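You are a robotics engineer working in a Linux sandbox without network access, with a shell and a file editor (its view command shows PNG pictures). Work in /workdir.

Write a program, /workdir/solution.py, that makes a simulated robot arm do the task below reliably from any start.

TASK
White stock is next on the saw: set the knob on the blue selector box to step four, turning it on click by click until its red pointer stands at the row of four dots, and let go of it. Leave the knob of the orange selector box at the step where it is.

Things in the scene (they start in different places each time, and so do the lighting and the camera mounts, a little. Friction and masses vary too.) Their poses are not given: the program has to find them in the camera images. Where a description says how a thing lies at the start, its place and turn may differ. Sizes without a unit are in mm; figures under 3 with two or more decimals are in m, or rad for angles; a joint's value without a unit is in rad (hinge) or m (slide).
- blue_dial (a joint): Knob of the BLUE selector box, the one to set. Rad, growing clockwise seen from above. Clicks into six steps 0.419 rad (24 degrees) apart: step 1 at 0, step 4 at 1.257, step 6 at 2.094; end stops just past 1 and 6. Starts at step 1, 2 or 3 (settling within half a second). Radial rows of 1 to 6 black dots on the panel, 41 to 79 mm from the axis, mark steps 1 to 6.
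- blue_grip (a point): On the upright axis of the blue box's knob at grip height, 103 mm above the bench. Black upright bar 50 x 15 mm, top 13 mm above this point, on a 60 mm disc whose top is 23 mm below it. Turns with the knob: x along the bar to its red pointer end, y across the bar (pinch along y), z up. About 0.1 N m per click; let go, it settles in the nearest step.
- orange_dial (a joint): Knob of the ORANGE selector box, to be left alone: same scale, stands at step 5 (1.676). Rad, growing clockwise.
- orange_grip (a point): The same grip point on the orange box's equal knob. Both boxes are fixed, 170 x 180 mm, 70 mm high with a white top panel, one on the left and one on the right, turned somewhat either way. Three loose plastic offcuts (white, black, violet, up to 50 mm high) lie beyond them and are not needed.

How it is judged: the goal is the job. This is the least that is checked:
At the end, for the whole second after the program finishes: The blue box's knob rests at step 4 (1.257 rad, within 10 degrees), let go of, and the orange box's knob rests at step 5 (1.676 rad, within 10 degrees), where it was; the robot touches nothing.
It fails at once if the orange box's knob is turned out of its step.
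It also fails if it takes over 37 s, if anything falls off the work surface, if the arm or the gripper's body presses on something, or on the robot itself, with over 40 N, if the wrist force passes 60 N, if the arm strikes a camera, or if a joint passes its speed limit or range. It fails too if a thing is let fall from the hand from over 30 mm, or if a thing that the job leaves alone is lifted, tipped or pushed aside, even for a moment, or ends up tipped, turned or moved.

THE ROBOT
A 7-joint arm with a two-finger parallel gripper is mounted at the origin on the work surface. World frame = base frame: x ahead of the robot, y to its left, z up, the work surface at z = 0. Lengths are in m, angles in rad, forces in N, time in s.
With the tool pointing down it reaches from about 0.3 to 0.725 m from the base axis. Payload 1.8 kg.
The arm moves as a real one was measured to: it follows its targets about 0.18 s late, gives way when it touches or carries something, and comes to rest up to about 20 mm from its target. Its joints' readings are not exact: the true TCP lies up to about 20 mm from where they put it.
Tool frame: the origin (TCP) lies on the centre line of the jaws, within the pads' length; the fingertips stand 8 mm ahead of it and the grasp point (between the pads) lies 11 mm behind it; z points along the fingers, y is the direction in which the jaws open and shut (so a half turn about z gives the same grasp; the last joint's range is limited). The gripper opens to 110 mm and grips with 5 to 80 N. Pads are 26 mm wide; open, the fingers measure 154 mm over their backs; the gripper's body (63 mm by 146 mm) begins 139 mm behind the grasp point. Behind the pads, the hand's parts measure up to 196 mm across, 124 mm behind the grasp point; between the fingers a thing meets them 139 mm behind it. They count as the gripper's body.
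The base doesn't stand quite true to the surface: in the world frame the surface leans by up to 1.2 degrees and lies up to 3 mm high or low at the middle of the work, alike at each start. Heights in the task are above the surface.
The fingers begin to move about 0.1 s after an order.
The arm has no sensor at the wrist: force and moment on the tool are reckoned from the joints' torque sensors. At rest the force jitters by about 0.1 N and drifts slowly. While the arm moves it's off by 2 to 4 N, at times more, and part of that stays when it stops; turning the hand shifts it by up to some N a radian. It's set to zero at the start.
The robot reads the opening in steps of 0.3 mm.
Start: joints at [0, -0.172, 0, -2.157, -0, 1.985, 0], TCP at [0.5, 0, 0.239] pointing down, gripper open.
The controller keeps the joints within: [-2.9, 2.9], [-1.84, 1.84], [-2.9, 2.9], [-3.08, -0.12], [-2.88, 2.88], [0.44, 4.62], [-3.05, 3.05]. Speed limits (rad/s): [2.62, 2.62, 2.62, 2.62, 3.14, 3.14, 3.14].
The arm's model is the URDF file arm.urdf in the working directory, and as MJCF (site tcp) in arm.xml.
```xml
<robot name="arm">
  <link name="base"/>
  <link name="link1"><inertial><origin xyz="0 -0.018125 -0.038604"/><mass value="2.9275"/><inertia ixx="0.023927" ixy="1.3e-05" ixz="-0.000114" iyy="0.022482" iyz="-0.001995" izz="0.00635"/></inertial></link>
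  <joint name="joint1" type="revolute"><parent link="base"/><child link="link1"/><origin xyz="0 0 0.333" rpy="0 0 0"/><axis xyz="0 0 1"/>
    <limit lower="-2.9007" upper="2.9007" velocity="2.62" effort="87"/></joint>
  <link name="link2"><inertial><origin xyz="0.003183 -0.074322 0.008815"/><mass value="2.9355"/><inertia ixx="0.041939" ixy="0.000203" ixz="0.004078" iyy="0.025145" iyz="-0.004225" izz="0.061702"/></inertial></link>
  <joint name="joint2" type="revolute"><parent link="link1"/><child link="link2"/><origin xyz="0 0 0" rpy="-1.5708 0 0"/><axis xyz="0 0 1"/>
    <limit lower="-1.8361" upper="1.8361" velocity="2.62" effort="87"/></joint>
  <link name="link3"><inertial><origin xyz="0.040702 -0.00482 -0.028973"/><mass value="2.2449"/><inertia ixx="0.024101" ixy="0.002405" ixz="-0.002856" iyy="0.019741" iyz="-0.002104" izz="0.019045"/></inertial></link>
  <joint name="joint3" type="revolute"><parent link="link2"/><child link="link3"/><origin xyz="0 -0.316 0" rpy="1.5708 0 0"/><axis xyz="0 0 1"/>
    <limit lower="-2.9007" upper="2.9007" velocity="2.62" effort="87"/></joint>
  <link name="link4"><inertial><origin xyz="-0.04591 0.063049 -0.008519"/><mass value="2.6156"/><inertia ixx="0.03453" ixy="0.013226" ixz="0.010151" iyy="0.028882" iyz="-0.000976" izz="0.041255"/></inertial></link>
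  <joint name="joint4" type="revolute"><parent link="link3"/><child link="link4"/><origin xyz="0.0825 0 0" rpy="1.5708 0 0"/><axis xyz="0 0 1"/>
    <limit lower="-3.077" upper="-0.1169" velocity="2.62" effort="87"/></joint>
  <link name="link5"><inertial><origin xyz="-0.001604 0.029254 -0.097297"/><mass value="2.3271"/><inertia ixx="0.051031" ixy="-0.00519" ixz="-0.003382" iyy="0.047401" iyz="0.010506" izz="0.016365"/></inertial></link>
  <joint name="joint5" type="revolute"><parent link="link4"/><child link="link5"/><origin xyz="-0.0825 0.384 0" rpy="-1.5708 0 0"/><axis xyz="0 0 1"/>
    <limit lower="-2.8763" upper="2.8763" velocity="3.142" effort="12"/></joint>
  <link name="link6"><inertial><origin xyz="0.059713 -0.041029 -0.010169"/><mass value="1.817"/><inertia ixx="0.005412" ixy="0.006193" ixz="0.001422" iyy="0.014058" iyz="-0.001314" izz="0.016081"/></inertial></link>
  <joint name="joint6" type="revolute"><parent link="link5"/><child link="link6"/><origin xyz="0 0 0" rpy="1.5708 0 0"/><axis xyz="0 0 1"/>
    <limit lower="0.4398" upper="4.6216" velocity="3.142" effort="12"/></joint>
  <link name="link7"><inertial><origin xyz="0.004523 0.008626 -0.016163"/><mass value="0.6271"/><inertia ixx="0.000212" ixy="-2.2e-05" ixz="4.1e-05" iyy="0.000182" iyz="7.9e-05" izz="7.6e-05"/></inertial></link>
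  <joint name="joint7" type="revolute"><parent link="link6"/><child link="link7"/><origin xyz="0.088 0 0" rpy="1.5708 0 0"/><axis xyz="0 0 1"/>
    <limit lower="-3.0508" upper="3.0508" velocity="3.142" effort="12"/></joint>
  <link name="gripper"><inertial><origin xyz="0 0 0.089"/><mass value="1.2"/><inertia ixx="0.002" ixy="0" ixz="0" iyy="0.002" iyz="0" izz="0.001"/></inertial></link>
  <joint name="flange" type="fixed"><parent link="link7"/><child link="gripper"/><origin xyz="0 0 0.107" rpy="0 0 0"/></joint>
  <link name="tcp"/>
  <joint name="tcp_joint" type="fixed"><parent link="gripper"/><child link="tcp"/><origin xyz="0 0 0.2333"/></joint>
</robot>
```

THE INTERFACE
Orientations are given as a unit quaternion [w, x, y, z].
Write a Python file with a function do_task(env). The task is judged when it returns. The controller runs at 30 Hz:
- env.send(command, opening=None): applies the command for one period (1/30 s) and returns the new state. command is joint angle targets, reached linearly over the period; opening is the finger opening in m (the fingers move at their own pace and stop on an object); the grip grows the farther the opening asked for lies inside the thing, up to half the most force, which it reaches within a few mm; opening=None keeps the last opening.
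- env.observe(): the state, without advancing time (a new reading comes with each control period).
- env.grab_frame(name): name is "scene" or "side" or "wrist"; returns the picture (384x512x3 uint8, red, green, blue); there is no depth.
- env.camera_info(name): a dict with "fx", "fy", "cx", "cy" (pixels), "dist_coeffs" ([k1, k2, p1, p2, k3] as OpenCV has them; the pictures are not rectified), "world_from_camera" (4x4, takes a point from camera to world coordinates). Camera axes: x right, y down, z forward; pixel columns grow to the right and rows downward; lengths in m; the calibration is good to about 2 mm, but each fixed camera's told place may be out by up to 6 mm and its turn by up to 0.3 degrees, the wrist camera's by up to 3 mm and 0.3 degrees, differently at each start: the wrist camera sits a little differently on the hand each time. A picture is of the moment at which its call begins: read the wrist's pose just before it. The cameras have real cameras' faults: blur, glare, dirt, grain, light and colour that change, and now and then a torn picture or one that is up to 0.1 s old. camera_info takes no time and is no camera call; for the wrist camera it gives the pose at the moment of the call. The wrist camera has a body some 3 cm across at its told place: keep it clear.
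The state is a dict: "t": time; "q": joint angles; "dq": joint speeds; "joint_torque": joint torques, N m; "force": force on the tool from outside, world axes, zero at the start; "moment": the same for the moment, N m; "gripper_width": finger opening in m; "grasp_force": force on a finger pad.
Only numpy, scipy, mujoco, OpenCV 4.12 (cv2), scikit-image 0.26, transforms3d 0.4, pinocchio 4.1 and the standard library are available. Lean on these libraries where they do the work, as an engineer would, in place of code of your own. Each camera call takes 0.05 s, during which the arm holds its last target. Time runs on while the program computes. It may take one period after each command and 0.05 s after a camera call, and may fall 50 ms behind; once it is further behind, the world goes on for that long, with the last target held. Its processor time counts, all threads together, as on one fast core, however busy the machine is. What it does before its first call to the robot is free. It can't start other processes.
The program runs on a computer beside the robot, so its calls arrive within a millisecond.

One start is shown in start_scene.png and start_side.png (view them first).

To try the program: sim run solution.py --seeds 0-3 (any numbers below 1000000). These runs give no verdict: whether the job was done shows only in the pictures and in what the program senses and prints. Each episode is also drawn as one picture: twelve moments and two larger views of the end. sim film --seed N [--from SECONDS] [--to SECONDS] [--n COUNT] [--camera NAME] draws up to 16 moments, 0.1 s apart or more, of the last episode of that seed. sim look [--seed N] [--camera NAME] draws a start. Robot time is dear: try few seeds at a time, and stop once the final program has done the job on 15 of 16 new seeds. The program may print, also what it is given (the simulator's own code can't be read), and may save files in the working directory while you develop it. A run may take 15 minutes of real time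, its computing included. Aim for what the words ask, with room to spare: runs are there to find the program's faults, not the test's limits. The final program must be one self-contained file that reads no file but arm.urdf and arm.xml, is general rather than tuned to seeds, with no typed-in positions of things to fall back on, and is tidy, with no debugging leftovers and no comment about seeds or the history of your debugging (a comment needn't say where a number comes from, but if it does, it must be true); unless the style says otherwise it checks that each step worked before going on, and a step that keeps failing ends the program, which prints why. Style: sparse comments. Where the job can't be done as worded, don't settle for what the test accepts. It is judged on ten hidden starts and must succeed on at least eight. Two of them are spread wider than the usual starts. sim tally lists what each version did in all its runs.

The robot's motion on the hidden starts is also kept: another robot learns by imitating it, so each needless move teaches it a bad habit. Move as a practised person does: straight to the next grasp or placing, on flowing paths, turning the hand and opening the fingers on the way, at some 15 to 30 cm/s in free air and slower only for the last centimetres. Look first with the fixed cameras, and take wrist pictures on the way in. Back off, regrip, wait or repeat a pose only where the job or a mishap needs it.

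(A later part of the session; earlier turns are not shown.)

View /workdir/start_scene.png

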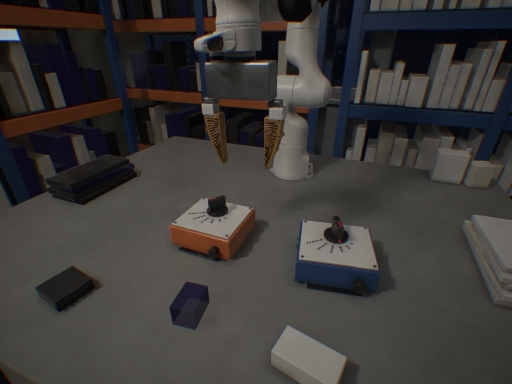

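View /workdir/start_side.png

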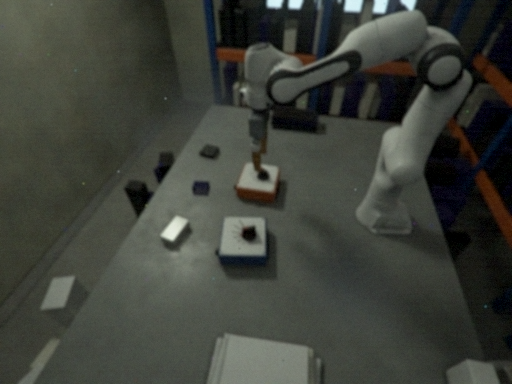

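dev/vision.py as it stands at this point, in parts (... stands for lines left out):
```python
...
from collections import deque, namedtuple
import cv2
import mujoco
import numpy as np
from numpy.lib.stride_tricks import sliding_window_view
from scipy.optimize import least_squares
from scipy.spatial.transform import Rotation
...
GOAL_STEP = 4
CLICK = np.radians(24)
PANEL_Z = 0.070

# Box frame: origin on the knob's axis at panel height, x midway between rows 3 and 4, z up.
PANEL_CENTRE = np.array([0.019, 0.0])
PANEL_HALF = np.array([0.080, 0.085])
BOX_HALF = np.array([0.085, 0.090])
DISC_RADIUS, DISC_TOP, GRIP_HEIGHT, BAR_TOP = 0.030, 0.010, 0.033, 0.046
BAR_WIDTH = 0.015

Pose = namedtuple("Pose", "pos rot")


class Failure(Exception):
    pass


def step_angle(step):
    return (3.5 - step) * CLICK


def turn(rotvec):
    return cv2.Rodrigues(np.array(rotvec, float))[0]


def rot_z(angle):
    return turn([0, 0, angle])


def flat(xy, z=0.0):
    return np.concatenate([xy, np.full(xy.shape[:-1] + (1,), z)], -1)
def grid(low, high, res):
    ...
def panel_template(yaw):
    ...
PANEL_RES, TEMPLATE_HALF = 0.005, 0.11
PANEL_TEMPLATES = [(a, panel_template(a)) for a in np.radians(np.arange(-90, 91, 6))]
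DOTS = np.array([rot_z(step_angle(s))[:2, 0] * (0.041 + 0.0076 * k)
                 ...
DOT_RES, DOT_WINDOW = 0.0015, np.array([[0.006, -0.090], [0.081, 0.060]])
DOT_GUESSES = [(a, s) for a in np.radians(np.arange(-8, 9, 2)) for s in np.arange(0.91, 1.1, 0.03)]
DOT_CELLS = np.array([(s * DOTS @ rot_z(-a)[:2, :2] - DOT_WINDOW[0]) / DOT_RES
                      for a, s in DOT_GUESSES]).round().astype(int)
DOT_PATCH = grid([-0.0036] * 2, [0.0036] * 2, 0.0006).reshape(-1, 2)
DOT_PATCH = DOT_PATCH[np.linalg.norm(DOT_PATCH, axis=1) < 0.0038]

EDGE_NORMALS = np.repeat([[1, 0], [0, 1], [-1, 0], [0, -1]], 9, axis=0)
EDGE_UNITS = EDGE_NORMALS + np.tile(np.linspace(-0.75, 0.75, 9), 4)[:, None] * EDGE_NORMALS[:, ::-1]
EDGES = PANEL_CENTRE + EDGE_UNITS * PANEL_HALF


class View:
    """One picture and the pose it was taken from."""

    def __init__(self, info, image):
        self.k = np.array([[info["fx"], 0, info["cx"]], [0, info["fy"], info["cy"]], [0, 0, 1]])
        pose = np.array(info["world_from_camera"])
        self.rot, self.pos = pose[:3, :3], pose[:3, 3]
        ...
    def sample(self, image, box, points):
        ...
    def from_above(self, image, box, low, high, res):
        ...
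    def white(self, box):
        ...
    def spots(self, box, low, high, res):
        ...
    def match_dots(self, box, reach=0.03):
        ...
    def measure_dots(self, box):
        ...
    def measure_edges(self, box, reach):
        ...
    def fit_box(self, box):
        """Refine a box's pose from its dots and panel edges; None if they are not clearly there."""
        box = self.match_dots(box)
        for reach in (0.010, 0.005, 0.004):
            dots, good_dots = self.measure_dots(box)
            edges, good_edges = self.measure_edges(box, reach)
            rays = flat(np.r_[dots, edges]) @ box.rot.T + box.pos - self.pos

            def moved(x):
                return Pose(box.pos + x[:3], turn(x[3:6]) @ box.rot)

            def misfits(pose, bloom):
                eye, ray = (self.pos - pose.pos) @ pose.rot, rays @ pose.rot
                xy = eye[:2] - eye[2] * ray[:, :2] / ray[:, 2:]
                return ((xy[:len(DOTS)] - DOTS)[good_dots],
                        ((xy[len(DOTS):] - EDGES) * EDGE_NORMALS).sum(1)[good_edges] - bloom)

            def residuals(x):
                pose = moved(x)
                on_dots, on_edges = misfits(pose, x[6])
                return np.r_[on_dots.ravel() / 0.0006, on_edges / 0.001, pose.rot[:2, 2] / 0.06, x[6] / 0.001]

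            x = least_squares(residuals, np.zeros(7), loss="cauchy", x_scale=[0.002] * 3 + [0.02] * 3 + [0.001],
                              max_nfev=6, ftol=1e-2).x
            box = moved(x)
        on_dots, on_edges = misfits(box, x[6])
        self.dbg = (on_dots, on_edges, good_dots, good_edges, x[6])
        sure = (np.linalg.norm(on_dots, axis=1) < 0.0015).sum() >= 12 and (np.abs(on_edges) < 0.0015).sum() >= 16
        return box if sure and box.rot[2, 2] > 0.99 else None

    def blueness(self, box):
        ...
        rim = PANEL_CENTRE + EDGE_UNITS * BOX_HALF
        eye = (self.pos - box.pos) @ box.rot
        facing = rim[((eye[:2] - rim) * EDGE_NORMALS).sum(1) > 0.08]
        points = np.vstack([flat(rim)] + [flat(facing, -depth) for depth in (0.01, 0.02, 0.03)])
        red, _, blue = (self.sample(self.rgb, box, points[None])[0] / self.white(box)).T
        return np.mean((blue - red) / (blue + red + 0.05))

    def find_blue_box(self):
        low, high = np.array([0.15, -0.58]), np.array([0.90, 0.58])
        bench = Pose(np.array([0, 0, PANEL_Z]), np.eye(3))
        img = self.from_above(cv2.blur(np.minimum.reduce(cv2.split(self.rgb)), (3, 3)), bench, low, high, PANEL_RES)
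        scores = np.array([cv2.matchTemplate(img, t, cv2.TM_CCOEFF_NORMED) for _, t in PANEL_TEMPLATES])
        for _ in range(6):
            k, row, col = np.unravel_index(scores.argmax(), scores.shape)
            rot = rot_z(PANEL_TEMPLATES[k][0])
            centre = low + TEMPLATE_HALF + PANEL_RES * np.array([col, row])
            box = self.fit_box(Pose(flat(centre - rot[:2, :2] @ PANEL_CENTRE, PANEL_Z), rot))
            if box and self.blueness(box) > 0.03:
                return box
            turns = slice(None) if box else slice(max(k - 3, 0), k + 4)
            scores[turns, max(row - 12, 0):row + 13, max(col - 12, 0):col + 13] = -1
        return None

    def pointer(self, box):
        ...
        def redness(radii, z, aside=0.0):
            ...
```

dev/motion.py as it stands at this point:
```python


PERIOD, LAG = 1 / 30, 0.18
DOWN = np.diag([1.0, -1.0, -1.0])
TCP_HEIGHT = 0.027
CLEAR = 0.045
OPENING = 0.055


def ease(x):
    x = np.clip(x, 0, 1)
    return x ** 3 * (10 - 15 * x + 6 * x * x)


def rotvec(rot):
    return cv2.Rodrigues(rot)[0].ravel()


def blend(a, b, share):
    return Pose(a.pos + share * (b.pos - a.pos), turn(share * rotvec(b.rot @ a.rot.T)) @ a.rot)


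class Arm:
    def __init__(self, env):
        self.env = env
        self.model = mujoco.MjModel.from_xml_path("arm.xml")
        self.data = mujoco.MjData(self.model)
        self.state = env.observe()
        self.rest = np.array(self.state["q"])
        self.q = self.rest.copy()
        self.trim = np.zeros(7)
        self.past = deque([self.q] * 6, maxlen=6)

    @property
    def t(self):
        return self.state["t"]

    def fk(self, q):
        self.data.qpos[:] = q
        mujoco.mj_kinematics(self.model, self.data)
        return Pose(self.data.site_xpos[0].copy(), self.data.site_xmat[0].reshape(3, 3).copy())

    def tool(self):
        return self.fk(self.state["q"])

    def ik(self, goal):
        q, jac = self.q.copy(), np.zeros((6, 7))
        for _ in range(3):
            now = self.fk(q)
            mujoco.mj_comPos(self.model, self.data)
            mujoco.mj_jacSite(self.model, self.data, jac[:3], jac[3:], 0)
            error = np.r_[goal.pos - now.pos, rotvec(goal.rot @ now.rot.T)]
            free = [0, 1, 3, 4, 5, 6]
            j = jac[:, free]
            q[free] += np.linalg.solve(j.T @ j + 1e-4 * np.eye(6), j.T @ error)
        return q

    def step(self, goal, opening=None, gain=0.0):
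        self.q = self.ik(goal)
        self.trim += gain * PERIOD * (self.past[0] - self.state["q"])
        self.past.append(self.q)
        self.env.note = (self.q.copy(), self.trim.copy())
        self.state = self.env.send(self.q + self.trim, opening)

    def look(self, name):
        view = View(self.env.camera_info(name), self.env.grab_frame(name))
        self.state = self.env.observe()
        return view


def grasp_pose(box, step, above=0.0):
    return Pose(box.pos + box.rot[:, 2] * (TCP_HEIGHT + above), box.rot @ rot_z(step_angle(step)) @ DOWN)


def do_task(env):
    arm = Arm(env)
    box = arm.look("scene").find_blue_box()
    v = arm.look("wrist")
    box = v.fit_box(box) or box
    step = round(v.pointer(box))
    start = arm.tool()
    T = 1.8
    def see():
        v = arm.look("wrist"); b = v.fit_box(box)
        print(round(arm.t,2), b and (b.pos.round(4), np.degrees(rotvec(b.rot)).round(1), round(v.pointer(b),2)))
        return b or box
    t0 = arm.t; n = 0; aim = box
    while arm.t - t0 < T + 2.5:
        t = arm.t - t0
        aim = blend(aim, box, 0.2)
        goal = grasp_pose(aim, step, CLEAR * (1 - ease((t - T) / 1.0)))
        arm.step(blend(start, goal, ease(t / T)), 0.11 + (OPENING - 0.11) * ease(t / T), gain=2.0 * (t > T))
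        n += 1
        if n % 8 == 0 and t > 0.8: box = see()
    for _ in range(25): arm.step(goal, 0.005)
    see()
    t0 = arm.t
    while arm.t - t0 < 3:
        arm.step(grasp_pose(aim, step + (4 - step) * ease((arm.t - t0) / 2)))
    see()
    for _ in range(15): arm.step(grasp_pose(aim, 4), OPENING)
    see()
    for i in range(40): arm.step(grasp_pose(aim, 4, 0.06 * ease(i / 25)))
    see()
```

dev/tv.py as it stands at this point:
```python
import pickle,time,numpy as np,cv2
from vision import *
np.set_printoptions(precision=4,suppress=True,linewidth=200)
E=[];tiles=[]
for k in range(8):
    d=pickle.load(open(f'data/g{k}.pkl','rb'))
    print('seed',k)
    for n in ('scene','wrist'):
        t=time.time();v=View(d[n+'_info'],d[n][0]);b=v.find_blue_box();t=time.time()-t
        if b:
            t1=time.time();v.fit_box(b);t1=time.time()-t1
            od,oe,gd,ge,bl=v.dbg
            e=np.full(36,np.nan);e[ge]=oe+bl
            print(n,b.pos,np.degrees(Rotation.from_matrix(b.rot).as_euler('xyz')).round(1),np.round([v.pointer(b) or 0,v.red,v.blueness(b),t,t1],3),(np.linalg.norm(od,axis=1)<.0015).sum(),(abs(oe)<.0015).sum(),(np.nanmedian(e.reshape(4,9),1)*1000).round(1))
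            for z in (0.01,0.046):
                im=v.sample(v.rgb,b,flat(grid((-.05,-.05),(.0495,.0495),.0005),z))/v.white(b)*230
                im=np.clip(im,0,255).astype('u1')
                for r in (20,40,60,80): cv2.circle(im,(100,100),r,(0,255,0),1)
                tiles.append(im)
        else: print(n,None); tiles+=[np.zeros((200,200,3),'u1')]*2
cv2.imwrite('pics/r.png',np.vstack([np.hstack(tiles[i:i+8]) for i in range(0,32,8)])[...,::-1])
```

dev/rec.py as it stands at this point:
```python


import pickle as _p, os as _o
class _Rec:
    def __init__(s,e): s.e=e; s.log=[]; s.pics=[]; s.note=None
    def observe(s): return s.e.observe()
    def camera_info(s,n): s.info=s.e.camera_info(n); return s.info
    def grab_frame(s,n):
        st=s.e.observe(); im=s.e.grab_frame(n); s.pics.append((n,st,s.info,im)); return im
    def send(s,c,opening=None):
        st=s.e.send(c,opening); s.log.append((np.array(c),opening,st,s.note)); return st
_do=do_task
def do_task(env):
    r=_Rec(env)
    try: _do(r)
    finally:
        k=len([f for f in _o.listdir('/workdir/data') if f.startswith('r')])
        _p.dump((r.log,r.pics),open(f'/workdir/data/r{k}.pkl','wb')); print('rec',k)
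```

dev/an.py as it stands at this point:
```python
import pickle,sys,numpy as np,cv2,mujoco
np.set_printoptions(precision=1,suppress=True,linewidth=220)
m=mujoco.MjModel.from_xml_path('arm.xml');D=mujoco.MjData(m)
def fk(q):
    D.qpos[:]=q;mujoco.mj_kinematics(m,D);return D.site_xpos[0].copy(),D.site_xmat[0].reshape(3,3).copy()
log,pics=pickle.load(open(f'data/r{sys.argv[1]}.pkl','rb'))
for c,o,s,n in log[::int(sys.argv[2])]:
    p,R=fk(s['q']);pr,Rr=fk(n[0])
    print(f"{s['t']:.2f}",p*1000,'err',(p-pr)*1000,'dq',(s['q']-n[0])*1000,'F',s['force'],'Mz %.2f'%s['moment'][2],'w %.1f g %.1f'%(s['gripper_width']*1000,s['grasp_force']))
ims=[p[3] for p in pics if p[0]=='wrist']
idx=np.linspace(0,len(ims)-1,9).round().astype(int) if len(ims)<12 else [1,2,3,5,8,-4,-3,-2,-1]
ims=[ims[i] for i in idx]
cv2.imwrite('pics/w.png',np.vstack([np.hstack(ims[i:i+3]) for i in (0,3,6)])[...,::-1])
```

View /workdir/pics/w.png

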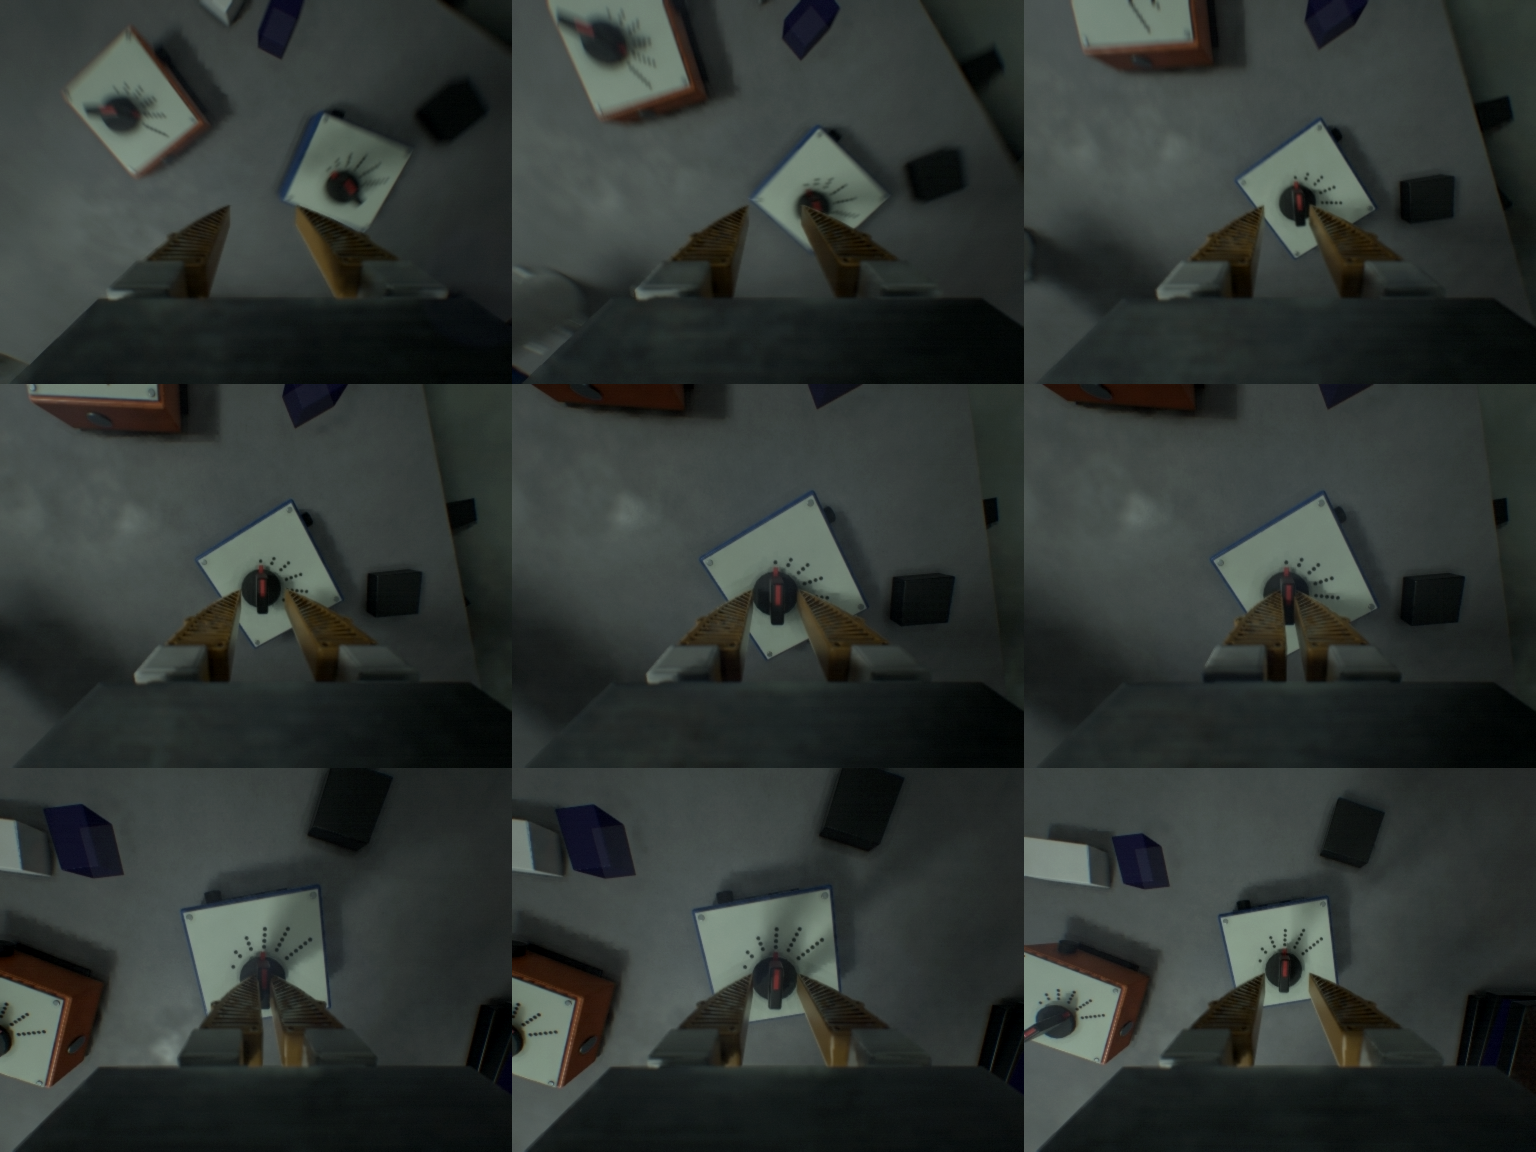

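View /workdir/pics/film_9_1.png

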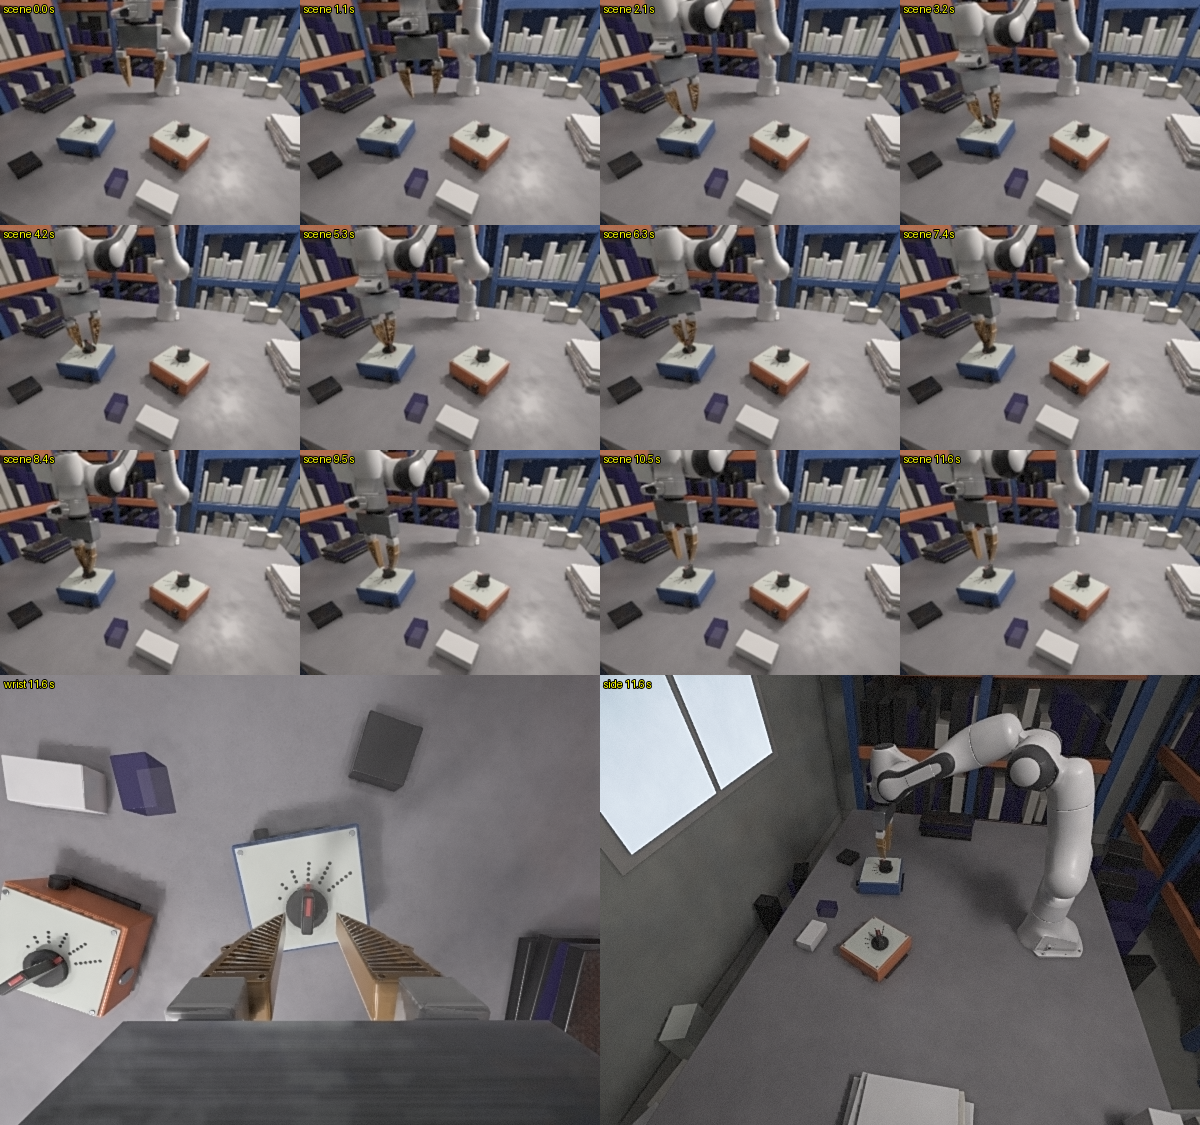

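```bash
cd /workdir; python - <<'E'
s=open('dev/vision.py').read()
s=s.replace("        self.dbg = (on_dots, on_edges, good_dots, good_edges, x[6])\n","")
s=s[:s.index('    def find_blue_box')]
s=s.replace('''BAR_WIDTH = 0.015
''','''BAR_WIDTH = 0.015

PERIOD, LAG = 1 / 30, 0.18
TCP_HEIGHT = 0.027  # above the panel: leaves the fingertips 9 mm over the disc
CLEARANCE = 0.055  # above the grasp: fingertips well over the bar
OPENING = 0.050
SPEED, SPIN = 0.30, 1.6  # peaks in free air
ATTEMPTS, LAST_START = 3, 22.0
''').replace("DISC_RADIUS, DISC_TOP, GRIP_HEIGHT, BAR_TOP = 0.030, 0.010, 0.033, 0.046\nBAR_WIDTH = 0.015","DISC_RADIUS, BAR_TOP, BAR_WIDTH = 0.030, 0.046, 0.015")
s=s.replace('''def flat(''','''def angle_between(a, b):
    return np.linalg.norm(rotvec(a.rot @ b.rot.T))


def blend(a, b, share):
    return Pose(a.pos + share * (b.pos - a.pos), turn(share * rotvec(b.rot @ a.rot.T)) @ a.rot)


def ease(x):
    """Minimum-jerk ramp from 0 to 1; its peak slope is 1.875."""
    x = np.clip(x, 0, 1)
    return x ** 3 * (10 - 15 * x + 6 * x * x)


def flat(''',1).replace('''def rot_z(''','''def rotvec(rot):
    return cv2.Rodrigues(rot)[0].ravel()


def rot_z(''',1)
s=s.replace('''EDGES = PANEL_CENTRE + EDGE_UNITS * PANEL_HALF
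''','''EDGES = PANEL_CENTRE + EDGE_UNITS * PANEL_HALF

STEPS = np.arange(0.4, 6.6, 0.05)
''')
s+='''    def find_blue_box(self, by_dots=True):
        """Search the whole bench; without the dots the pose is only rough."""
        low, high = np.array([0.15, -0.58]), np.array([0.90, 0.58])
        bench = Pose(np.array([0, 0, PANEL_Z]), np.eye(3))
        whiteness = cv2.blur(np.minimum.reduce(cv2.split(self.rgb)), (3, 3))
        img = self.from_above(whiteness, bench, low, high, PANEL_RES)
        scores = np.array([cv2.matchTemplate(img, t, cv2.TM_CCOEFF_NORMED) for _, t in PANEL_TEMPLATES])
        for _ in range(6):
            if scores.max() < (0.4 if by_dots else 0.55):
                break
            k, row, col = np.unravel_index(scores.argmax(), scores.shape)
            rot = rot_z(PANEL_TEMPLATES[k][0])
            centre = low + TEMPLATE_HALF + PANEL_RES * np.array([col, row])
            box = Pose(flat(centre - rot[:2, :2] @ PANEL_CENTRE, PANEL_Z), rot)
            if by_dots:
                box = self.fit_box(box)
            if box and self.blueness(box) > 0.04:
                return box
            turns = slice(None) if box else slice(max(k - 3, 0), k + 4)
            scores[turns, max(row - 12, 0):row + 13, max(col - 12, 0):col + 13] = -1
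        return None

    def levelled(self, box):
        """The box slid along the line of sight to the panel's known height, and set upright."""
        ray = box.pos - self.pos
        return Pose(self.pos + ray * (PANEL_Z - self.pos[2]) / ray[2], rot_z(rotvec(box.rot)[2]))

    def pointer_scores(self, box):
        """For each of STEPS, how red the bar's top is where its stripe would lie."""
        radii, angle = np.linspace(0.002, 0.023, 10), step_angle(STEPS)[:, None]
        cos, sin, white, scores = np.cos(angle), np.sin(angle), self.white(box), []
        for aside in (-0.002, 0.0, 0.002):
            xy = np.dstack([radii * cos - aside * sin, radii * sin + aside * cos])
            c = self.sample(self.rgb, box, flat(xy, BAR_TOP)) / white
            scores.append(np.sqrt(np.maximum(c[..., 0] - c[..., 1:].max(-1), 0)).mean(1))
        return np.max(scores, axis=0)


def read_pointer(scores):
    """The step, as a real number, that several views agree on; None if the stripe is not seen."""
    if not scores:
        return None
    score = np.mean(scores, axis=0)
    score -= score.min()
    if score.max() < 0.06:
        return None
    weight = np.maximum(score - 0.7 * score.max(), 0) * (np.abs(STEPS - STEPS[score.argmax()]) < 0.8)
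    return weight @ STEPS / weight.sum()


class Knob:
    """The blue box's pose, in the frame of the arm's own readings, and its knob's step."""

    def __init__(self, arm):
        self.arm, self.box, self.step = arm, None, (1 + GOAL_STEP) // 2
        self.fits, self.scores = deque(maxlen=3), deque(maxlen=3)

    def note_step(self, view, box):
        self.scores.append(view.pointer_scores(box))
        reading = read_pointer(self.scores)
        if reading is not None:
            self.step = int(np.clip(round(reading), 1, 6))

    def survey(self):
        for _ in range(3):
            scene, wrist = self.arm.look("scene"), self.arm.look("wrist")
            box = scene.find_blue_box()
            if box:
                self.note_step(scene, box)
                self.box = scene.levelled(box)
            box = wrist.fit_box(self.box) if box else wrist.find_blue_box()
            if box:
                self.note_step(wrist, box)
                self.box = box
            if self.box:
                return
        self.box = scene.find_blue_box(by_dots=False) or self.arm.look("side").find_blue_box(by_dots=False)
        if not self.box:
            raise Failure("no camera shows the blue box")

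    def forget(self):
        self.fits.clear()
        self.scores.clear()

    def track(self, search=False):
        """Take in one wrist picture; the median guards against a torn or stale one."""
        view = self.arm.look("wrist")
        box = view.fit_box(self.box) or (view.find_blue_box() if search else None)
        if box and np.linalg.norm(box.pos - self.box.pos) < 0.08:
            self.fits.append(box)
            self.box = Pose(np.median([f.pos for f in self.fits], axis=0),
                            turn(np.median([rotvec(f.rot) for f in self.fits], axis=0)))
            self.note_step(view, box)

    def read(self, cameras):
        """The pointer's step from fresh pictures: one if it shows the goal, else all of them."""
        scores = []
        for name in cameras:
            view = self.arm.look(name)
            box = view.fit_box(self.box)
            if box:
                scores.append(view.pointer_scores(box))
            if at_goal(read_pointer(scores)):
                break
        return read_pointer(scores)

    def grasp(self, step):
        """Tool on the knob's axis, x towards the pointer, so that the wrist camera faces the dots."""
        return Pose(self.box.pos + TCP_HEIGHT * self.box.rot[:, 2],
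                    self.box.rot @ rot_z(step_angle(step)) @ np.diag([1.0, -1.0, -1.0]))


def at_goal(reading):
    return reading is not None and abs(reading - GOAL_STEP) < 0.35


class Arm:
    def __init__(self, env):
        self.model = mujoco.MjModel.from_xml_path("arm.xml")
        self.data = mujoco.MjData(self.model)
        self.env, self.state = env, env.observe()
        self.q = np.array(self.state["q"])
        self.goal = self.fk(self.q)
        self.trim = np.zeros(7)
        self.past = deque([(self.t, self.q)])

    @property
    def t(self):
        return self.state["t"]

    @property
    def force(self):
        return np.array(self.state["force"])

    @property
    def width(self):
        return self.state["gripper_width"]

    @property
    def tool(self):
        return self.fk(self.state["q"])

    def fk(self, q):
        self.data.qpos[:] = q
        mujoco.mj_kinematics(self.model, self.data)
        return Pose(self.data.site_xpos[0].copy(), self.data.site_xmat[0].reshape(3, 3).copy())

    def jacobian(self, q):
        self.fk(q)
        mujoco.mj_comPos(self.model, self.data)
        jac = np.zeros((6, 7))
        mujoco.mj_jacSite(self.model, self.data, jac[:3], jac[3:], 0)
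        return jac

    def slower_than(self, speed, spin):
        twist = self.jacobian(self.state["q"]) @ self.state["dq"]
        return np.linalg.norm(twist[:3]) < speed and np.linalg.norm(twist[3:]) < spin

    def ik(self, goal):
        q, free = self.q.copy(), [0, 1, 3, 4, 5, 6]
        for _ in range(3):
            now, jac = self.fk(q), self.jacobian(q)[:, free]
            error = np.r_[goal.pos - now.pos, rotvec(goal.rot @ now.rot.T)]
            q[free] += np.linalg.solve(jac.T @ jac + 1e-4 * np.eye(6), jac.T @ error)
        return q

    def send(self, goal, opening=None, gain=0.0):
        """One period towards a tool pose; with a gain, the joints' standing errors are trimmed out."""
        low, high = self.model.jnt_range.T + [[0.06], [-0.06]]
        most = 2.0 * PERIOD
        self.goal, self.q = goal, np.clip(self.ik(goal), self.q - most, self.q + most)
        while len(self.past) > 1 and self.past[1][0] <= self.t - LAG:
            self.past.popleft()
        self.trim = np.clip(self.trim + gain * PERIOD * (self.past[0][1] - self.state["q"]), -0.08, 0.08)
        self.state = self.env.send(np.clip(self.q + self.trim, low, high), opening)
        self.past.append((self.t, self.q))

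    def clock(self, duration):
        """Yields the time since its start, up to duration."""
        start = self.t
        while self.t - start < duration:
            yield self.t - start + PERIOD

    def look(self, name):
        view = View(self.env.camera_info(name), self.env.grab_frame(name))
        self.state = self.env.observe()
        return view


def backed_off(pose, distance):
    return Pose(pose.pos - distance * pose.rot[:, 2], pose.rot)


def reach(arm, knob):
    """One curved move: across, turning and narrowing the hand, then down once the knob is seen close."""
    start, aim, width = arm.goal, knob.grasp(knob.step), arm.width
    height = (start.pos[2] - aim.pos[2]) / -aim.rot[2, 2]
    across = np.linalg.norm(backed_off(aim, height).pos - start.pos)
    travel = max(0.9, 1.875 * across / SPEED, 1.875 * angle_between(start, aim) / SPIN)
    descent, descent_start, next_look = 1.2, None, 0.6 * travel
    knob.forget()
    for t in arm.clock(travel + 5.0):
        target = knob.grasp(knob.step)
        gap = max(np.linalg.norm(target.pos - aim.pos) / 0.08, angle_between(target, aim) / 0.8, 1e-6)
        aim = blend(aim, target, min(0.2, PERIOD / gap))
        down = 0.0 if descent_start is None else (t - descent_start) / descent
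        drop = (height - CLEARANCE) * ease(t / (travel + 0.5)) + CLEARANCE * ease(down)
        level = blend(start, backed_off(aim, height), ease(t / travel))
        arm.send(Pose(level.pos + drop * aim.rot[:, 2], level.rot),
                 width + (OPENING - width) * ease(t / travel), gain=2.0 * (t > travel - 0.2))

        offset = (arm.tool.pos - target.pos) @ target.rot
        if descent_start is None:
            if knob.fits and np.linalg.norm(offset[:2]) < 0.015 and angle_between(arm.tool, target) < 0.2:
                descent_start, free_force = t, arm.force
        elif np.linalg.norm(arm.force - free_force) > 15:
            raise Failure("the fingers met something on the way down")
        elif down >= 1 and np.linalg.norm(offset) < 0.002 + 0.006 * (down - 1):
            return
        if t >= next_look and down < 1 and arm.slower_than(0.13, 0.5):
            knob.track(search=not knob.fits and t > travel + 0.4)
            next_look = t + 0.3
    raise Failure("the hand did not settle at the knob" if knob.fits else "the wrist camera does not show the dots")


def grip(arm):
    for t in arm.clock(1.2):
        arm.send(arm.goal, OPENING + (BAR_WIDTH - 0.008 - OPENING) * ease(t / 0.5))
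        if t > 0.5 and arm.state["grasp_force"] > 20:
            break
    if arm.state["grasp_force"] < 10 or abs(arm.width - BAR_WIDTH) > 0.006:
        raise Failure(f"the fingers are not on the bar (opening {1000 * arm.width:.0f} mm)")


def twist(arm, clicks):
    """Turn clockwise about the tool's axis; only the last joint is trimmed, so the rest stay yielding."""
    start, free_force = arm.goal, arm.force
    duration = 0.5 + 0.55 * abs(clicks)
    for t in arm.clock(duration + 0.8):
        arm.send(Pose(start.pos, start.rot @ rot_z(clicks * CLICK * ease(t / duration))), gain=2.0 * np.eye(7)[6])
        if np.linalg.norm(arm.force - free_force) > 25:
            raise Failure("the knob binds")
        if t > duration and abs(arm.q[6] - arm.state["q"][6]) < 0.02:
            break


def set_knob(arm, knob):
    twist(arm, GOAL_STEP - knob.step)
    knob.step = GOAL_STEP
    reading = knob.read(["wrist"] * 3)
    if reading is not None and not at_goal(reading):
        twist(arm, GOAL_STEP - reading)


def withdraw(arm):
    """Let go, then rise along the knob's axis."""
    start = arm.goal
    for _ in arm.clock(1.0):
        if arm.width > BAR_WIDTH + 0.015:
            break
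        arm.send(start, OPENING)
    else:
        raise Failure("the fingers do not open")
    for t in arm.clock(1.0):
        arm.send(backed_off(start, 0.07 * ease(t / 0.8)), OPENING)


def attempt(arm, knob):
    try:
        reach(arm, knob)
        grip(arm)
        set_knob(arm, knob)
    finally:
        withdraw(arm)
    reading = knob.read(["wrist"] * 3 + ["scene"])
    if reading is None:
        raise Failure("the pointer cannot be seen")
    knob.step = int(np.clip(round(reading), 1, 6))
    if knob.step != GOAL_STEP:
        raise Failure(f"the knob came to rest at step {knob.step}")
    return reading


def do_task(env):
    arm = Arm(env)
    knob = Knob(arm)
    try:
        knob.survey()
        for left in reversed(range(ATTEMPTS)):
            try:
                print(f"Done: the blue knob's pointer reads step {attempt(arm, knob):.2f}.")
                return
            except Failure as why:
                if not left or arm.t > LAST_START:
                    raise
                print(f"Trying again: {why}.")
    except Failure as why:
        print(f"Stopped: {why}.")
'''
open('solution.py','w').write(s)
E
cat > dev/tv.py <<'E'
import pickle,sys,numpy as np
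sys.path.insert(0,'.')
from solution import *
np.set_printoptions(precision=3,suppress=True,linewidth=200)
for k in range(8):
    d=pickle.load(open(f'data/g{k}.pkl','rb'))
    out=[]
    for n in ('scene','wrist'):
      for im in d[n]:
        v=View(d[n+'_info'],im);b=v.find_blue_box()
        out.append(b and round(float(read_pointer([v.pointer_scores(b)]) or 0),2))
    r=[View(d[n+'_info'],d[n][0]).find_blue_box(False) for n in ('scene','side')]
    print(k,out,b.pos,round(rotvec(b.rot)[2],2),[x and (x.pos[:2],round(float(rotvec(x.rot)[2]),2)) for x in r])
for k in (0,1):
    log,pics=pickle.load(open(f'data/r{k}.pkl','rb'));o=[]
    for n,st,info,im in pics:
        v=View(info,im);b=v.find_blue_box();o.append(b and round(float(read_pointer([v.pointer_scores(b)]) or 0),2))
    print(o)
E
python dev/tv.py
```

```text
0 [1.71, 1.77, 1.83, 2.1, 2.09, 2.1] [ 0.611 -0.239  0.081] -0.33 [(array([ 0.592, -0.229]), -0.31), None]
1 [1.14, 1.14, 1.14, 1.09, 1.15, 1.15] [ 0.629 -0.205  0.082] 0.13 [(array([ 0.626, -0.189]), 0.21), (array([ 0.621, -0.189]), 0.21)]
2 [2.74, 2.76, 2.76, 3.15, 3.11, 3.14] [ 0.51  -0.234  0.078] -0.18 [(array([ 0.506, -0.208]), -0.1), (array([ 0.528, -0.224]), 1.47)]
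3 [2.36, 2.36, 2.36, 1.81, 1.81, 1.79] [0.476 0.314 0.063] 0.26 [(array([0.471, 0.321]), 0.21), (array([0.467, 0.319]), 0.31)]
4 [2.2, 2.19, 2.2, 1.83, 1.83, 1.83] [0.543 0.234 0.063] 0.38 [(array([0.528, 0.242]), 0.42), (array([0.533, 0.247]), 0.42)]
5 [2.95, 2.99, 3.01, 2.94, 2.93, 2.95] [0.631 0.201 0.068] 0.04 [(array([0.616, 0.208]), 0.1), (array([0.616, 0.208]), 0.1)]
6 [2.06, 2.06, 2.02, 2.08, 2.08, 2.07] [ 0.507 -0.071  0.076] 0.06 [(array([ 0.496, -0.057]), 0.1), (array([ 0.501, -0.057]), 0.1)]
7 [2.73, 2.72, 2.8, 3.02, 3.05, 3.05] [ 0.592 -0.199  0.083] -0.42 [(array([ 0.583, -0.182]), -0.42), (array([ 0.587, -0.202]), 1.15)]
[1.14, 1.09, 0.99, 1.0, 1.03, 1.08, 1.04, 1.08, 1.06, 1.06, 1.07, 1.07, 1.07, None, 3.84, 4.0, 3.92]
[2.2, 1.83, 1.57, 1.95, 2.0, 2.05, 2.01, 2.08, 2.07, 2.07, 2.03, 2.04, 2.03, None, 3.92, 4.01, 3.99]
```

```bash
cd /workdir; python - <<'E'
s=open('solution.py').read()
i=s.index('def attempt(')
s=s[:i]+'''def confirm(knob):
    reading = knob.read(["wrist"] * 3 + ["scene"])
    if reading is None:
        return "the pointer cannot be seen"
    knob.step = int(np.clip(round(reading), 1, 6))
    return None if knob.step == GOAL_STEP else f"the knob came to rest at step {knob.step}"


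def run(arm, knob):
    knob.survey()
    for left in reversed(range(ATTEMPTS)):
        trouble = None
        try:
            reach(arm, knob)
            grip(arm)
            set_knob(arm, knob)
        except Failure as why:
            trouble = why
        withdraw(arm)
        trouble = trouble or confirm(knob)
        if not trouble:
            return
        if not left or arm.t > LAST_START:
            raise Failure(trouble)
        print(f"Trying again: {trouble}.")


def do_task(env):
    arm = Arm(env)
    try:
        run(arm, Knob(arm))
        print(f"Done: the blue knob is seen at step {GOAL_STEP}, let go.")
    except Failure as why:
        print(f"Stopped: {why}.")
'''
open('solution.py','w').write(s)
E
cat >> dev/rec.py <<'E'
_fb=View.fit_box
def _f(self,box):
    b=_fb(self,box)
    print('  fit',b and (b.pos.round(4).tolist(),np.degrees(rotvec(b.rot)).round(1).tolist(),round(float(read_pointer([self.pointer_scores(b)]) or 0),2)))
    return b
View.fit_box=_f
E
cat > dev/an.py <<'E'
import pickle,sys,numpy as np,cv2,mujoco
np.set_printoptions(precision=1,suppress=True,linewidth=220)
m=mujoco.MjModel.from_xml_path('arm.xml');D=mujoco.MjData(m)
def fk(q):
    D.qpos[:]=q;mujoco.mj_kinematics(m,D);return D.site_xpos[0].copy(),D.site_xmat[0].reshape(3,3).copy()
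log,pics=pickle.load(open(f'data/r{sys.argv[1]}.pkl','rb'))
print([round(p[1]['t'],2) for p in pics]);pp=None
for c,o,s,n in log[::int(sys.argv[2])]:
    p,R=fk(s['q']);pr,Rr=fk(c)
    v=0 if pp is None else np.linalg.norm(p-pp)/(s['t']-tp);pp=p;tp=s['t']
    print(f"{s['t']:.2f} v {v*100:4.1f}",p*1000,'cmd',pr*1000,'yaw %.1f'%np.degrees(np.arctan2(R[1,0],R[0,0])),'F',s['force'],'w %.1f g %.1f'%(s['gripper_width']*1000,s['grasp_force']))
E
cat solution.py dev/rec.py > dev/try.py; sim run dev/try.py --seeds 2-3;python dev/an.py 3 3
```

```text
seed 2: ran (7.07 s, 0.06 s of it while the program computed)
  peaks (forces smoothed over 0.04 s; joint_speed as a share of its limit): {'wrist_N': 7.82, 'joint_speed': 0.24}
  printed:
      fit ([0.5431, 0.2784, 0.0604], [-0.0, -0.1, 18.3], 4.9)
      fit ([0.497, -0.2159, 0.0625], [0.4, -0.8, -10.4], 2.74)
      fit ([0.5095, -0.2341, 0.0779], [-2.2, -2.7, -10.1], 3.13)
      fit ([0.505, -0.233, 0.0759], [-1.5, -3.5, -9.9], 2.96)
      fit ([0.5048, -0.2325, 0.0753], [-1.9, -3.0, -9.9], 2.99)
      fit ([0.5046, -0.232, 0.0751], [-1.7, -2.8, -9.8], 2.98)
      fit ([0.5046, -0.2308, 0.0754], [-1.9, -2.8, -9.8], 2.97)
      fit ([0.5045, -0.2299, 0.0759], [-1.7, -2.5, -9.7], 2.97)
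      fit ([0.5042, -0.2286, 0.0758], [-2.0, -2.0, -9.8], 3.93)
      fit ([0.5041, -0.2312, 0.0746], [-2.0, -2.8, -9.9], 3.95)
    Done: the blue knob is seen at step 4, let go.
    rec 2
seed 3: ran (8.02 s, 0.11 s of it while the program computed)
  peaks (forces smoothed over 0.04 s; joint_speed as a share of its limit): {'wrist_N': 7.38, 'joint_speed': 0.32}
  printed:
      fit ([0.5805, -0.0487, 0.0631], [0.1, 0.0, 41.0], 4.95)
      fit ([0.4636, 0.3201, 0.0662], [-1.7, 2.1, 17.0], 2.36)
      fit ([0.4759, 0.3139, 0.0631], [-1.2, -2.1, 15.0], 1.81)
      fit ([0.4787, 0.32, 0.0753], [0.6, -4.5, 15.6], 2.07)
      fit ([0.4785, 0.3202, 0.0757], [0.3, -3.8, 15.7], 2.04)
      fit ([0.4783, 0.3201, 0.0752], [0.3, -3.8, 15.8], 2.05)
      fit ([0.4775, 0.3207, 0.0755], [0.5, -3.7, 15.8], 2.04)
      fit ([0.4767, 0.3211, 0.0757], [0.4, -3.7, 15.8], 2.05)
      fit ([0.4756, 0.3214, 0.0762], [-0.1, -2.5, 15.7], 3.93)
      fit ([0.4775, 0.3204, 0.0749], [0.1, -3.9, 15.6], 3.96)
    Done: the blue knob is seen at step 4, let go.
    rec 3
seed 2 drawn, picture: /workdir/pics/film_12_2.png
seed 3 drawn, picture: /workdir/pics/film_12_3.png
2 run
[0.0, 0.05, 1.91, 2.23, 2.54, 2.86, 3.17, 5.42, 6.67]
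0.24 v  0.0 [498.9   0.  237.2] cmd [498.9   0.  237.2] yaw 0.0 F [-0.2  0.1  0.1] w 110.4 g 0.0
0.34 v  0.2 [498.8   0.  237.1] cmd [498.5   4.7 236.5] yaw 0.0 F [ 0.2 -0.1  0.3] w 110.4 g 0.0
0.44 v  1.4 [498.1   0.9 236.3] cmd [497.8  12.2 235.3] yaw 0.1 F [ 0.5 -0.8  0. ] w 109.9 g 0.0
0.54 v  4.3 [497.    4.9 235.2] cmd [496.8  24.1 233.3] yaw 0.6 F [ 0.5 -2.6  0.6] w 108.6 g 0.0
0.64 v  8.9 [495.6  13.6 233.7] cmd [495.3  40.6 230.5] yaw 1.6 F [-0.1 -3.7 -0.4] w 106.5 g 0.0
0.74 v 14.0 [494.1  27.4 231.7] cmd [493.5  61.5 226.9] yaw 3.4 F [ 1.2 -4.1 -2.4] w 103.6 g 0.0
0.84 v 18.8 [492.7  46.  229. ] cmd [491.4  85.9 222.4] yaw 6.1 F [-0.1 -3.3 -2.2] w 100.0 g 0.0
0.94 v 23.2 [490.5  68.8 225.6] cmd [489.  113.3 217.2] yaw 9.5 F [ 0.1 -3.3 -3.1] w 95.5 g 0.0
1.04 v 26.9 [487.8  95.2 221.2] cmd [486.5 142.4 211.3] yaw 13.4 F [ 0.6 -3.6 -2.9] w 90.6 g 0.0
1.14 v 29.6 [484.5 124.1 216.1] cmd [483.9 172.1 204.9] yaw 17.8 F [ 1.2 -1.4 -2.5] w 85.1 g 0.0
1.24 v 30.8 [480.7 154.1 209.9] cmd [481.4 201.2 198.2] yaw 22.4 F [-0.6 -2.1 -0.2] w 79.3 g 0.0
1.34 v 30.7 [476.  183.4 202.2] cmd [479.1 228.6 191.3] yaw 27.1 F [-0.2 -2.  -1. ] w 73.6 g 0.0
1.44 v 29.5 [470.7 211.1 193.6] cmd [477.1 253.2 184.4] yaw 31.7 F [-0.1 -1.7 -1.7] w 68.4 g 0.0
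1.54 v 27.1 [466.2 236.6 185.5] cmd [475.3 274.1 177.6] yaw 36.1 F [-1.  -3.4 -2.5] w 63.4 g 0.0
1.64 v 24.1 [463.2 259.4 178.4] cmd [474.  290.8 171.2] yaw 39.9 F [-2.6 -0.9 -2.5] w 59.2 g 0.0
1.74 v 20.5 [461.5 278.7 171.7] cmd [473.1 302.8 165.3] yaw 43.2 F [-2.3 -2.2 -1.2] w 55.9 g 0.0
1.84 v 16.5 [460.6 293.9 165.2] cmd [472.6 310.5 160.1] yaw 45.7 F [-0.9 -2.6 -1.8] w 53.2 g 0.0
1.99 v 11.3 [460.6 308.3 156.3] cmd [474.  315.4 156.7] yaw 48.3 F [-0.  -2.2 -2.6] w 50.9 g 0.0
2.09 v  6.4 [462.  312.8 151.9] cmd [476.3 316.9 159.2] yaw 49.2 F [-0.6 -1.9 -3.7] w 50.4 g 0.0
2.19 v  5.5 [466.2 316.3 151. ] cmd [478.3 317.5 159.2] yaw 50.0 F [-1.9 -2.7 -4.3] w 50.1 g 0.0
2.34 v  4.8 [472.  320.  153.1] cmd [479.6 317.8 154.1] yaw 50.8 F [-3.1 -1.5 -3.1] w 50.1 g 0.0
2.44 v  2.2 [473.8 321.1 153.5] cmd [480.1 317.7 148.6] yaw 51.1 F [-2.8 -2.2 -3.3] w 50.1 g 0.0
2.54 v  2.0 [474.8 321.7 151.9] cmd [480.4 317.4 141.3] yaw 51.3 F [-2.4 -1.9 -2.2] w 50.1 g 0.0
2.69 v  5.1 [475.  321.4 144.3] cmd [481.1 317.3 127.8] yaw 51.6 F [-3.  -1.4 -2. ] w 50.1 g 0.0
2.79 v  8.0 [475.1 321.  136.3] cmd [481.5 317.1 119. ] yaw 51.6 F [-1.6 -1.9 -1.1] w 50.1 g 0.0
2.94 v 10.0 [475.3 320.5 121.2] cmd [481.9 317.  109.7] yaw 51.7 F [-1.2 -1.6 -1.4] w 50.1 g 0.0
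3.04 v  8.7 [475.5 320.3 112.5] cmd [482.1 316.9 106.1] yaw 51.8 F [-0.2 -1.4 -1.7] w 50.1 g 0.0
3.14 v  6.5 [476.  320.3 106. ] cmd [482.3 316.8 105. ] yaw 51.8 F [-0.2 -1.9 -1.8] w 50.1 g 0.0
3.29 v  3.2 [476.3 320.4 101.2] cmd [482.2 316.8 105. ] yaw 51.8 F [-0.6 -2.1 -1.6] w 50.1 g 0.0
3.39 v  0.3 [476.5 320.5 100.9] cmd [482.2 316.8 105. ] yaw 51.9 F [-0.9 -2.2 -1.1] w 49.9 g 0.0
3.49 v  0.2 [476.6 320.5 101. ] cmd [482.2 316.8 105. ] yaw 51.9 F [-0.9 -2.4 -1.3] w 46.7 g 0.0
3.59 v  0.0 [476.6 320.6 101. ] cmd [482.2 316.8 105. ] yaw 51.9 F [-0.9 -2.4 -1.3] w 35.8 g 0.0
3.69 v  0.0 [476.6 320.6 101. ] cmd [482.2 316.8 105. ] yaw 51.9 F [-1.1 -2.3 -1.4] w 21.1 g 0.0
3.79 v  1.9 [475.3 322.  100.8] cmd [482.2 316.8 105. ] yaw 52.1 F [-4.1 -2.7  2.6] w 13.1 g 40.0
3.89 v  0.0 [475.4 322.  100.8] cmd [482.2 316.8 105. ] yaw 52.1 F [-4.3 -2.4  2.6] w 13.1 g 40.0
3.99 v  0.0 [475.4 322.  100.8] cmd [482.2 316.8 105. ] yaw 52.1 F [-4.3 -2.4  2.4] w 13.1 g 40.0
4.09 v  0.0 [475.4 322.  100.8] cmd [482.2 316.8 105. ] yaw 52.1 F [-4.4 -2.4  2.6] w 13.1 g 40.0
4.19 v  0.0 [475.4 322.  100.8] cmd [482.2 316.8 105. ] yaw 51.8 F [-4.3 -2.   2.6] w 13.1 g 40.0
4.29 v  0.0 [475.4 322.  100.8] cmd [482.2 316.8 105. ] yaw 50.2 F [-4.6 -1.7  2.4] w 13.1 g 40.0
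4.39 v  0.0 [475.4 322.  100.8] cmd [482.2 316.8 105. ] yaw 47.1 F [-6.7 -2.3  2.8] w 13.1 g 40.0
4.49 v  0.0 [475.4 322.  100.8] cmd [482.2 316.8 105. ] yaw 42.9 F [-7.6 -1.5  4.4] w 13.1 g 40.0
4.59 v  0.1 [475.3 322.  100.8] cmd [482.2 316.8 105. ] yaw 37.9 F [-7.2 -2.   4.3] w 13.1 g 40.0
4.69 v  0.1 [475.3 322.1 100.8] cmd [482.2 316.8 105. ] yaw 32.4 F [-7.4 -0.4  3.2] w 13.1 g 40.0
4.79 v  0.1 [475.2 322.2 100.8] cmd [482.2 316.8 105. ] yaw 26.7 F [-6.7  0.2  3.4] w 13.1 g 40.0
4.89 v  0.1 [475.2 322.2 100.8] cmd [482.2 316.8 105. ] yaw 21.5 F [-7.3  1.4  3.6] w 13.1 g 40.0
4.99 v  0.1 [475.2 322.3 100.8] cmd [482.2 316.8 105. ] yaw 16.6 F [-7.6  0.6  1.5] w 12.8 g 40.0
5.09 v  0.0 [475.1 322.3 100.8] cmd [482.2 316.8 105. ] yaw 12.4 F [-4.8 -0.   2.2] w 12.8 g 40.0
5.19 v  0.0 [475.1 322.3 100.8] cmd [482.2 316.8 105. ] yaw 9.0 F [-4.9  0.8  1.7] w 13.1 g 40.0
5.29 v  0.0 [475.1 322.4 100.8] cmd [482.2 316.8 105. ] yaw 6.7 F [-4.8  1.5  1. ] w 13.1 g 40.0
5.39 v  0.0 [475.1 322.4 100.8] cmd [482.2 316.8 105. ] yaw 5.3 F [-4.8  0.9  1.4] w 13.1 g 40.0
5.54 v  0.0 [475.1 322.4 100.8] cmd [482.2 316.8 105. ] yaw 4.3 F [-4.3  0.9  1.4] w 13.1 g 40.0
5.64 v  0.4 [475.4 322.2 100.8] cmd [482.2 316.8 105. ] yaw 4.1 F [ 0.7 -0.3 -3.1] w 27.1 g 0.0
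5.74 v  2.2 [476.7 320.4 100.9] cmd [482.2 316.8 105.4] yaw 3.9 F [ 1.   0.1 -2.1] w 47.0 g 0.0
5.84 v  1.6 [477.6 319.  100.9] cmd [481.9 316.7 109.5] yaw 3.8 F [ 1.1 -0.1 -2.2] w 49.6 g 0.0
5.94 v  0.4 [477.9 318.7 100.9] cmd [481.3 316.5 119.7] yaw 3.7 F [ 0.9  0.2 -2.9] w 49.9 g 0.0
6.04 v  1.6 [478.4 319.1 102.4] cmd [480.4 316.1 134.5] yaw 3.7 F [ 0.4  0.6 -4. ] w 50.1 g 0.0
6.14 v  6.7 [479.8 320.  108.8] cmd [479.4 315.8 150.6] yaw 3.7 F [ 0.5  1.  -4.5] w 50.1 g 0.0
6.24 v 12.6 [480.2 319.9 121.5] cmd [478.6 315.5 164.2] yaw 3.7 F [ 0.1 -0.3 -2.1] w 50.1 g 0.0
6.34 v 16.9 [480.1 319.4 138.4] cmd [478.1 315.3 172.3] yaw 3.6 F [ 1.  -0.5 -3. ] w 50.1 g 0.0
6.44 v 16.3 [479.8 318.9 154.7] cmd [477.9 315.2 174.8] yaw 3.5 F [-0.2 -0.3 -0.9] w 50.1 g 0.0
6.54 v 11.1 [479.4 318.4 165.7] cmd [477.9 315.2 174.8] yaw 3.5 F [-0.2 -0.  -0.1] w 50.1 g 0.0
6.64 v  4.1 [478.9 318.  169.8] cmd [477.9 315.2 174.8] yaw 3.5 F [-0.1  0.8 -0.1] w 50.1 g 0.0
```

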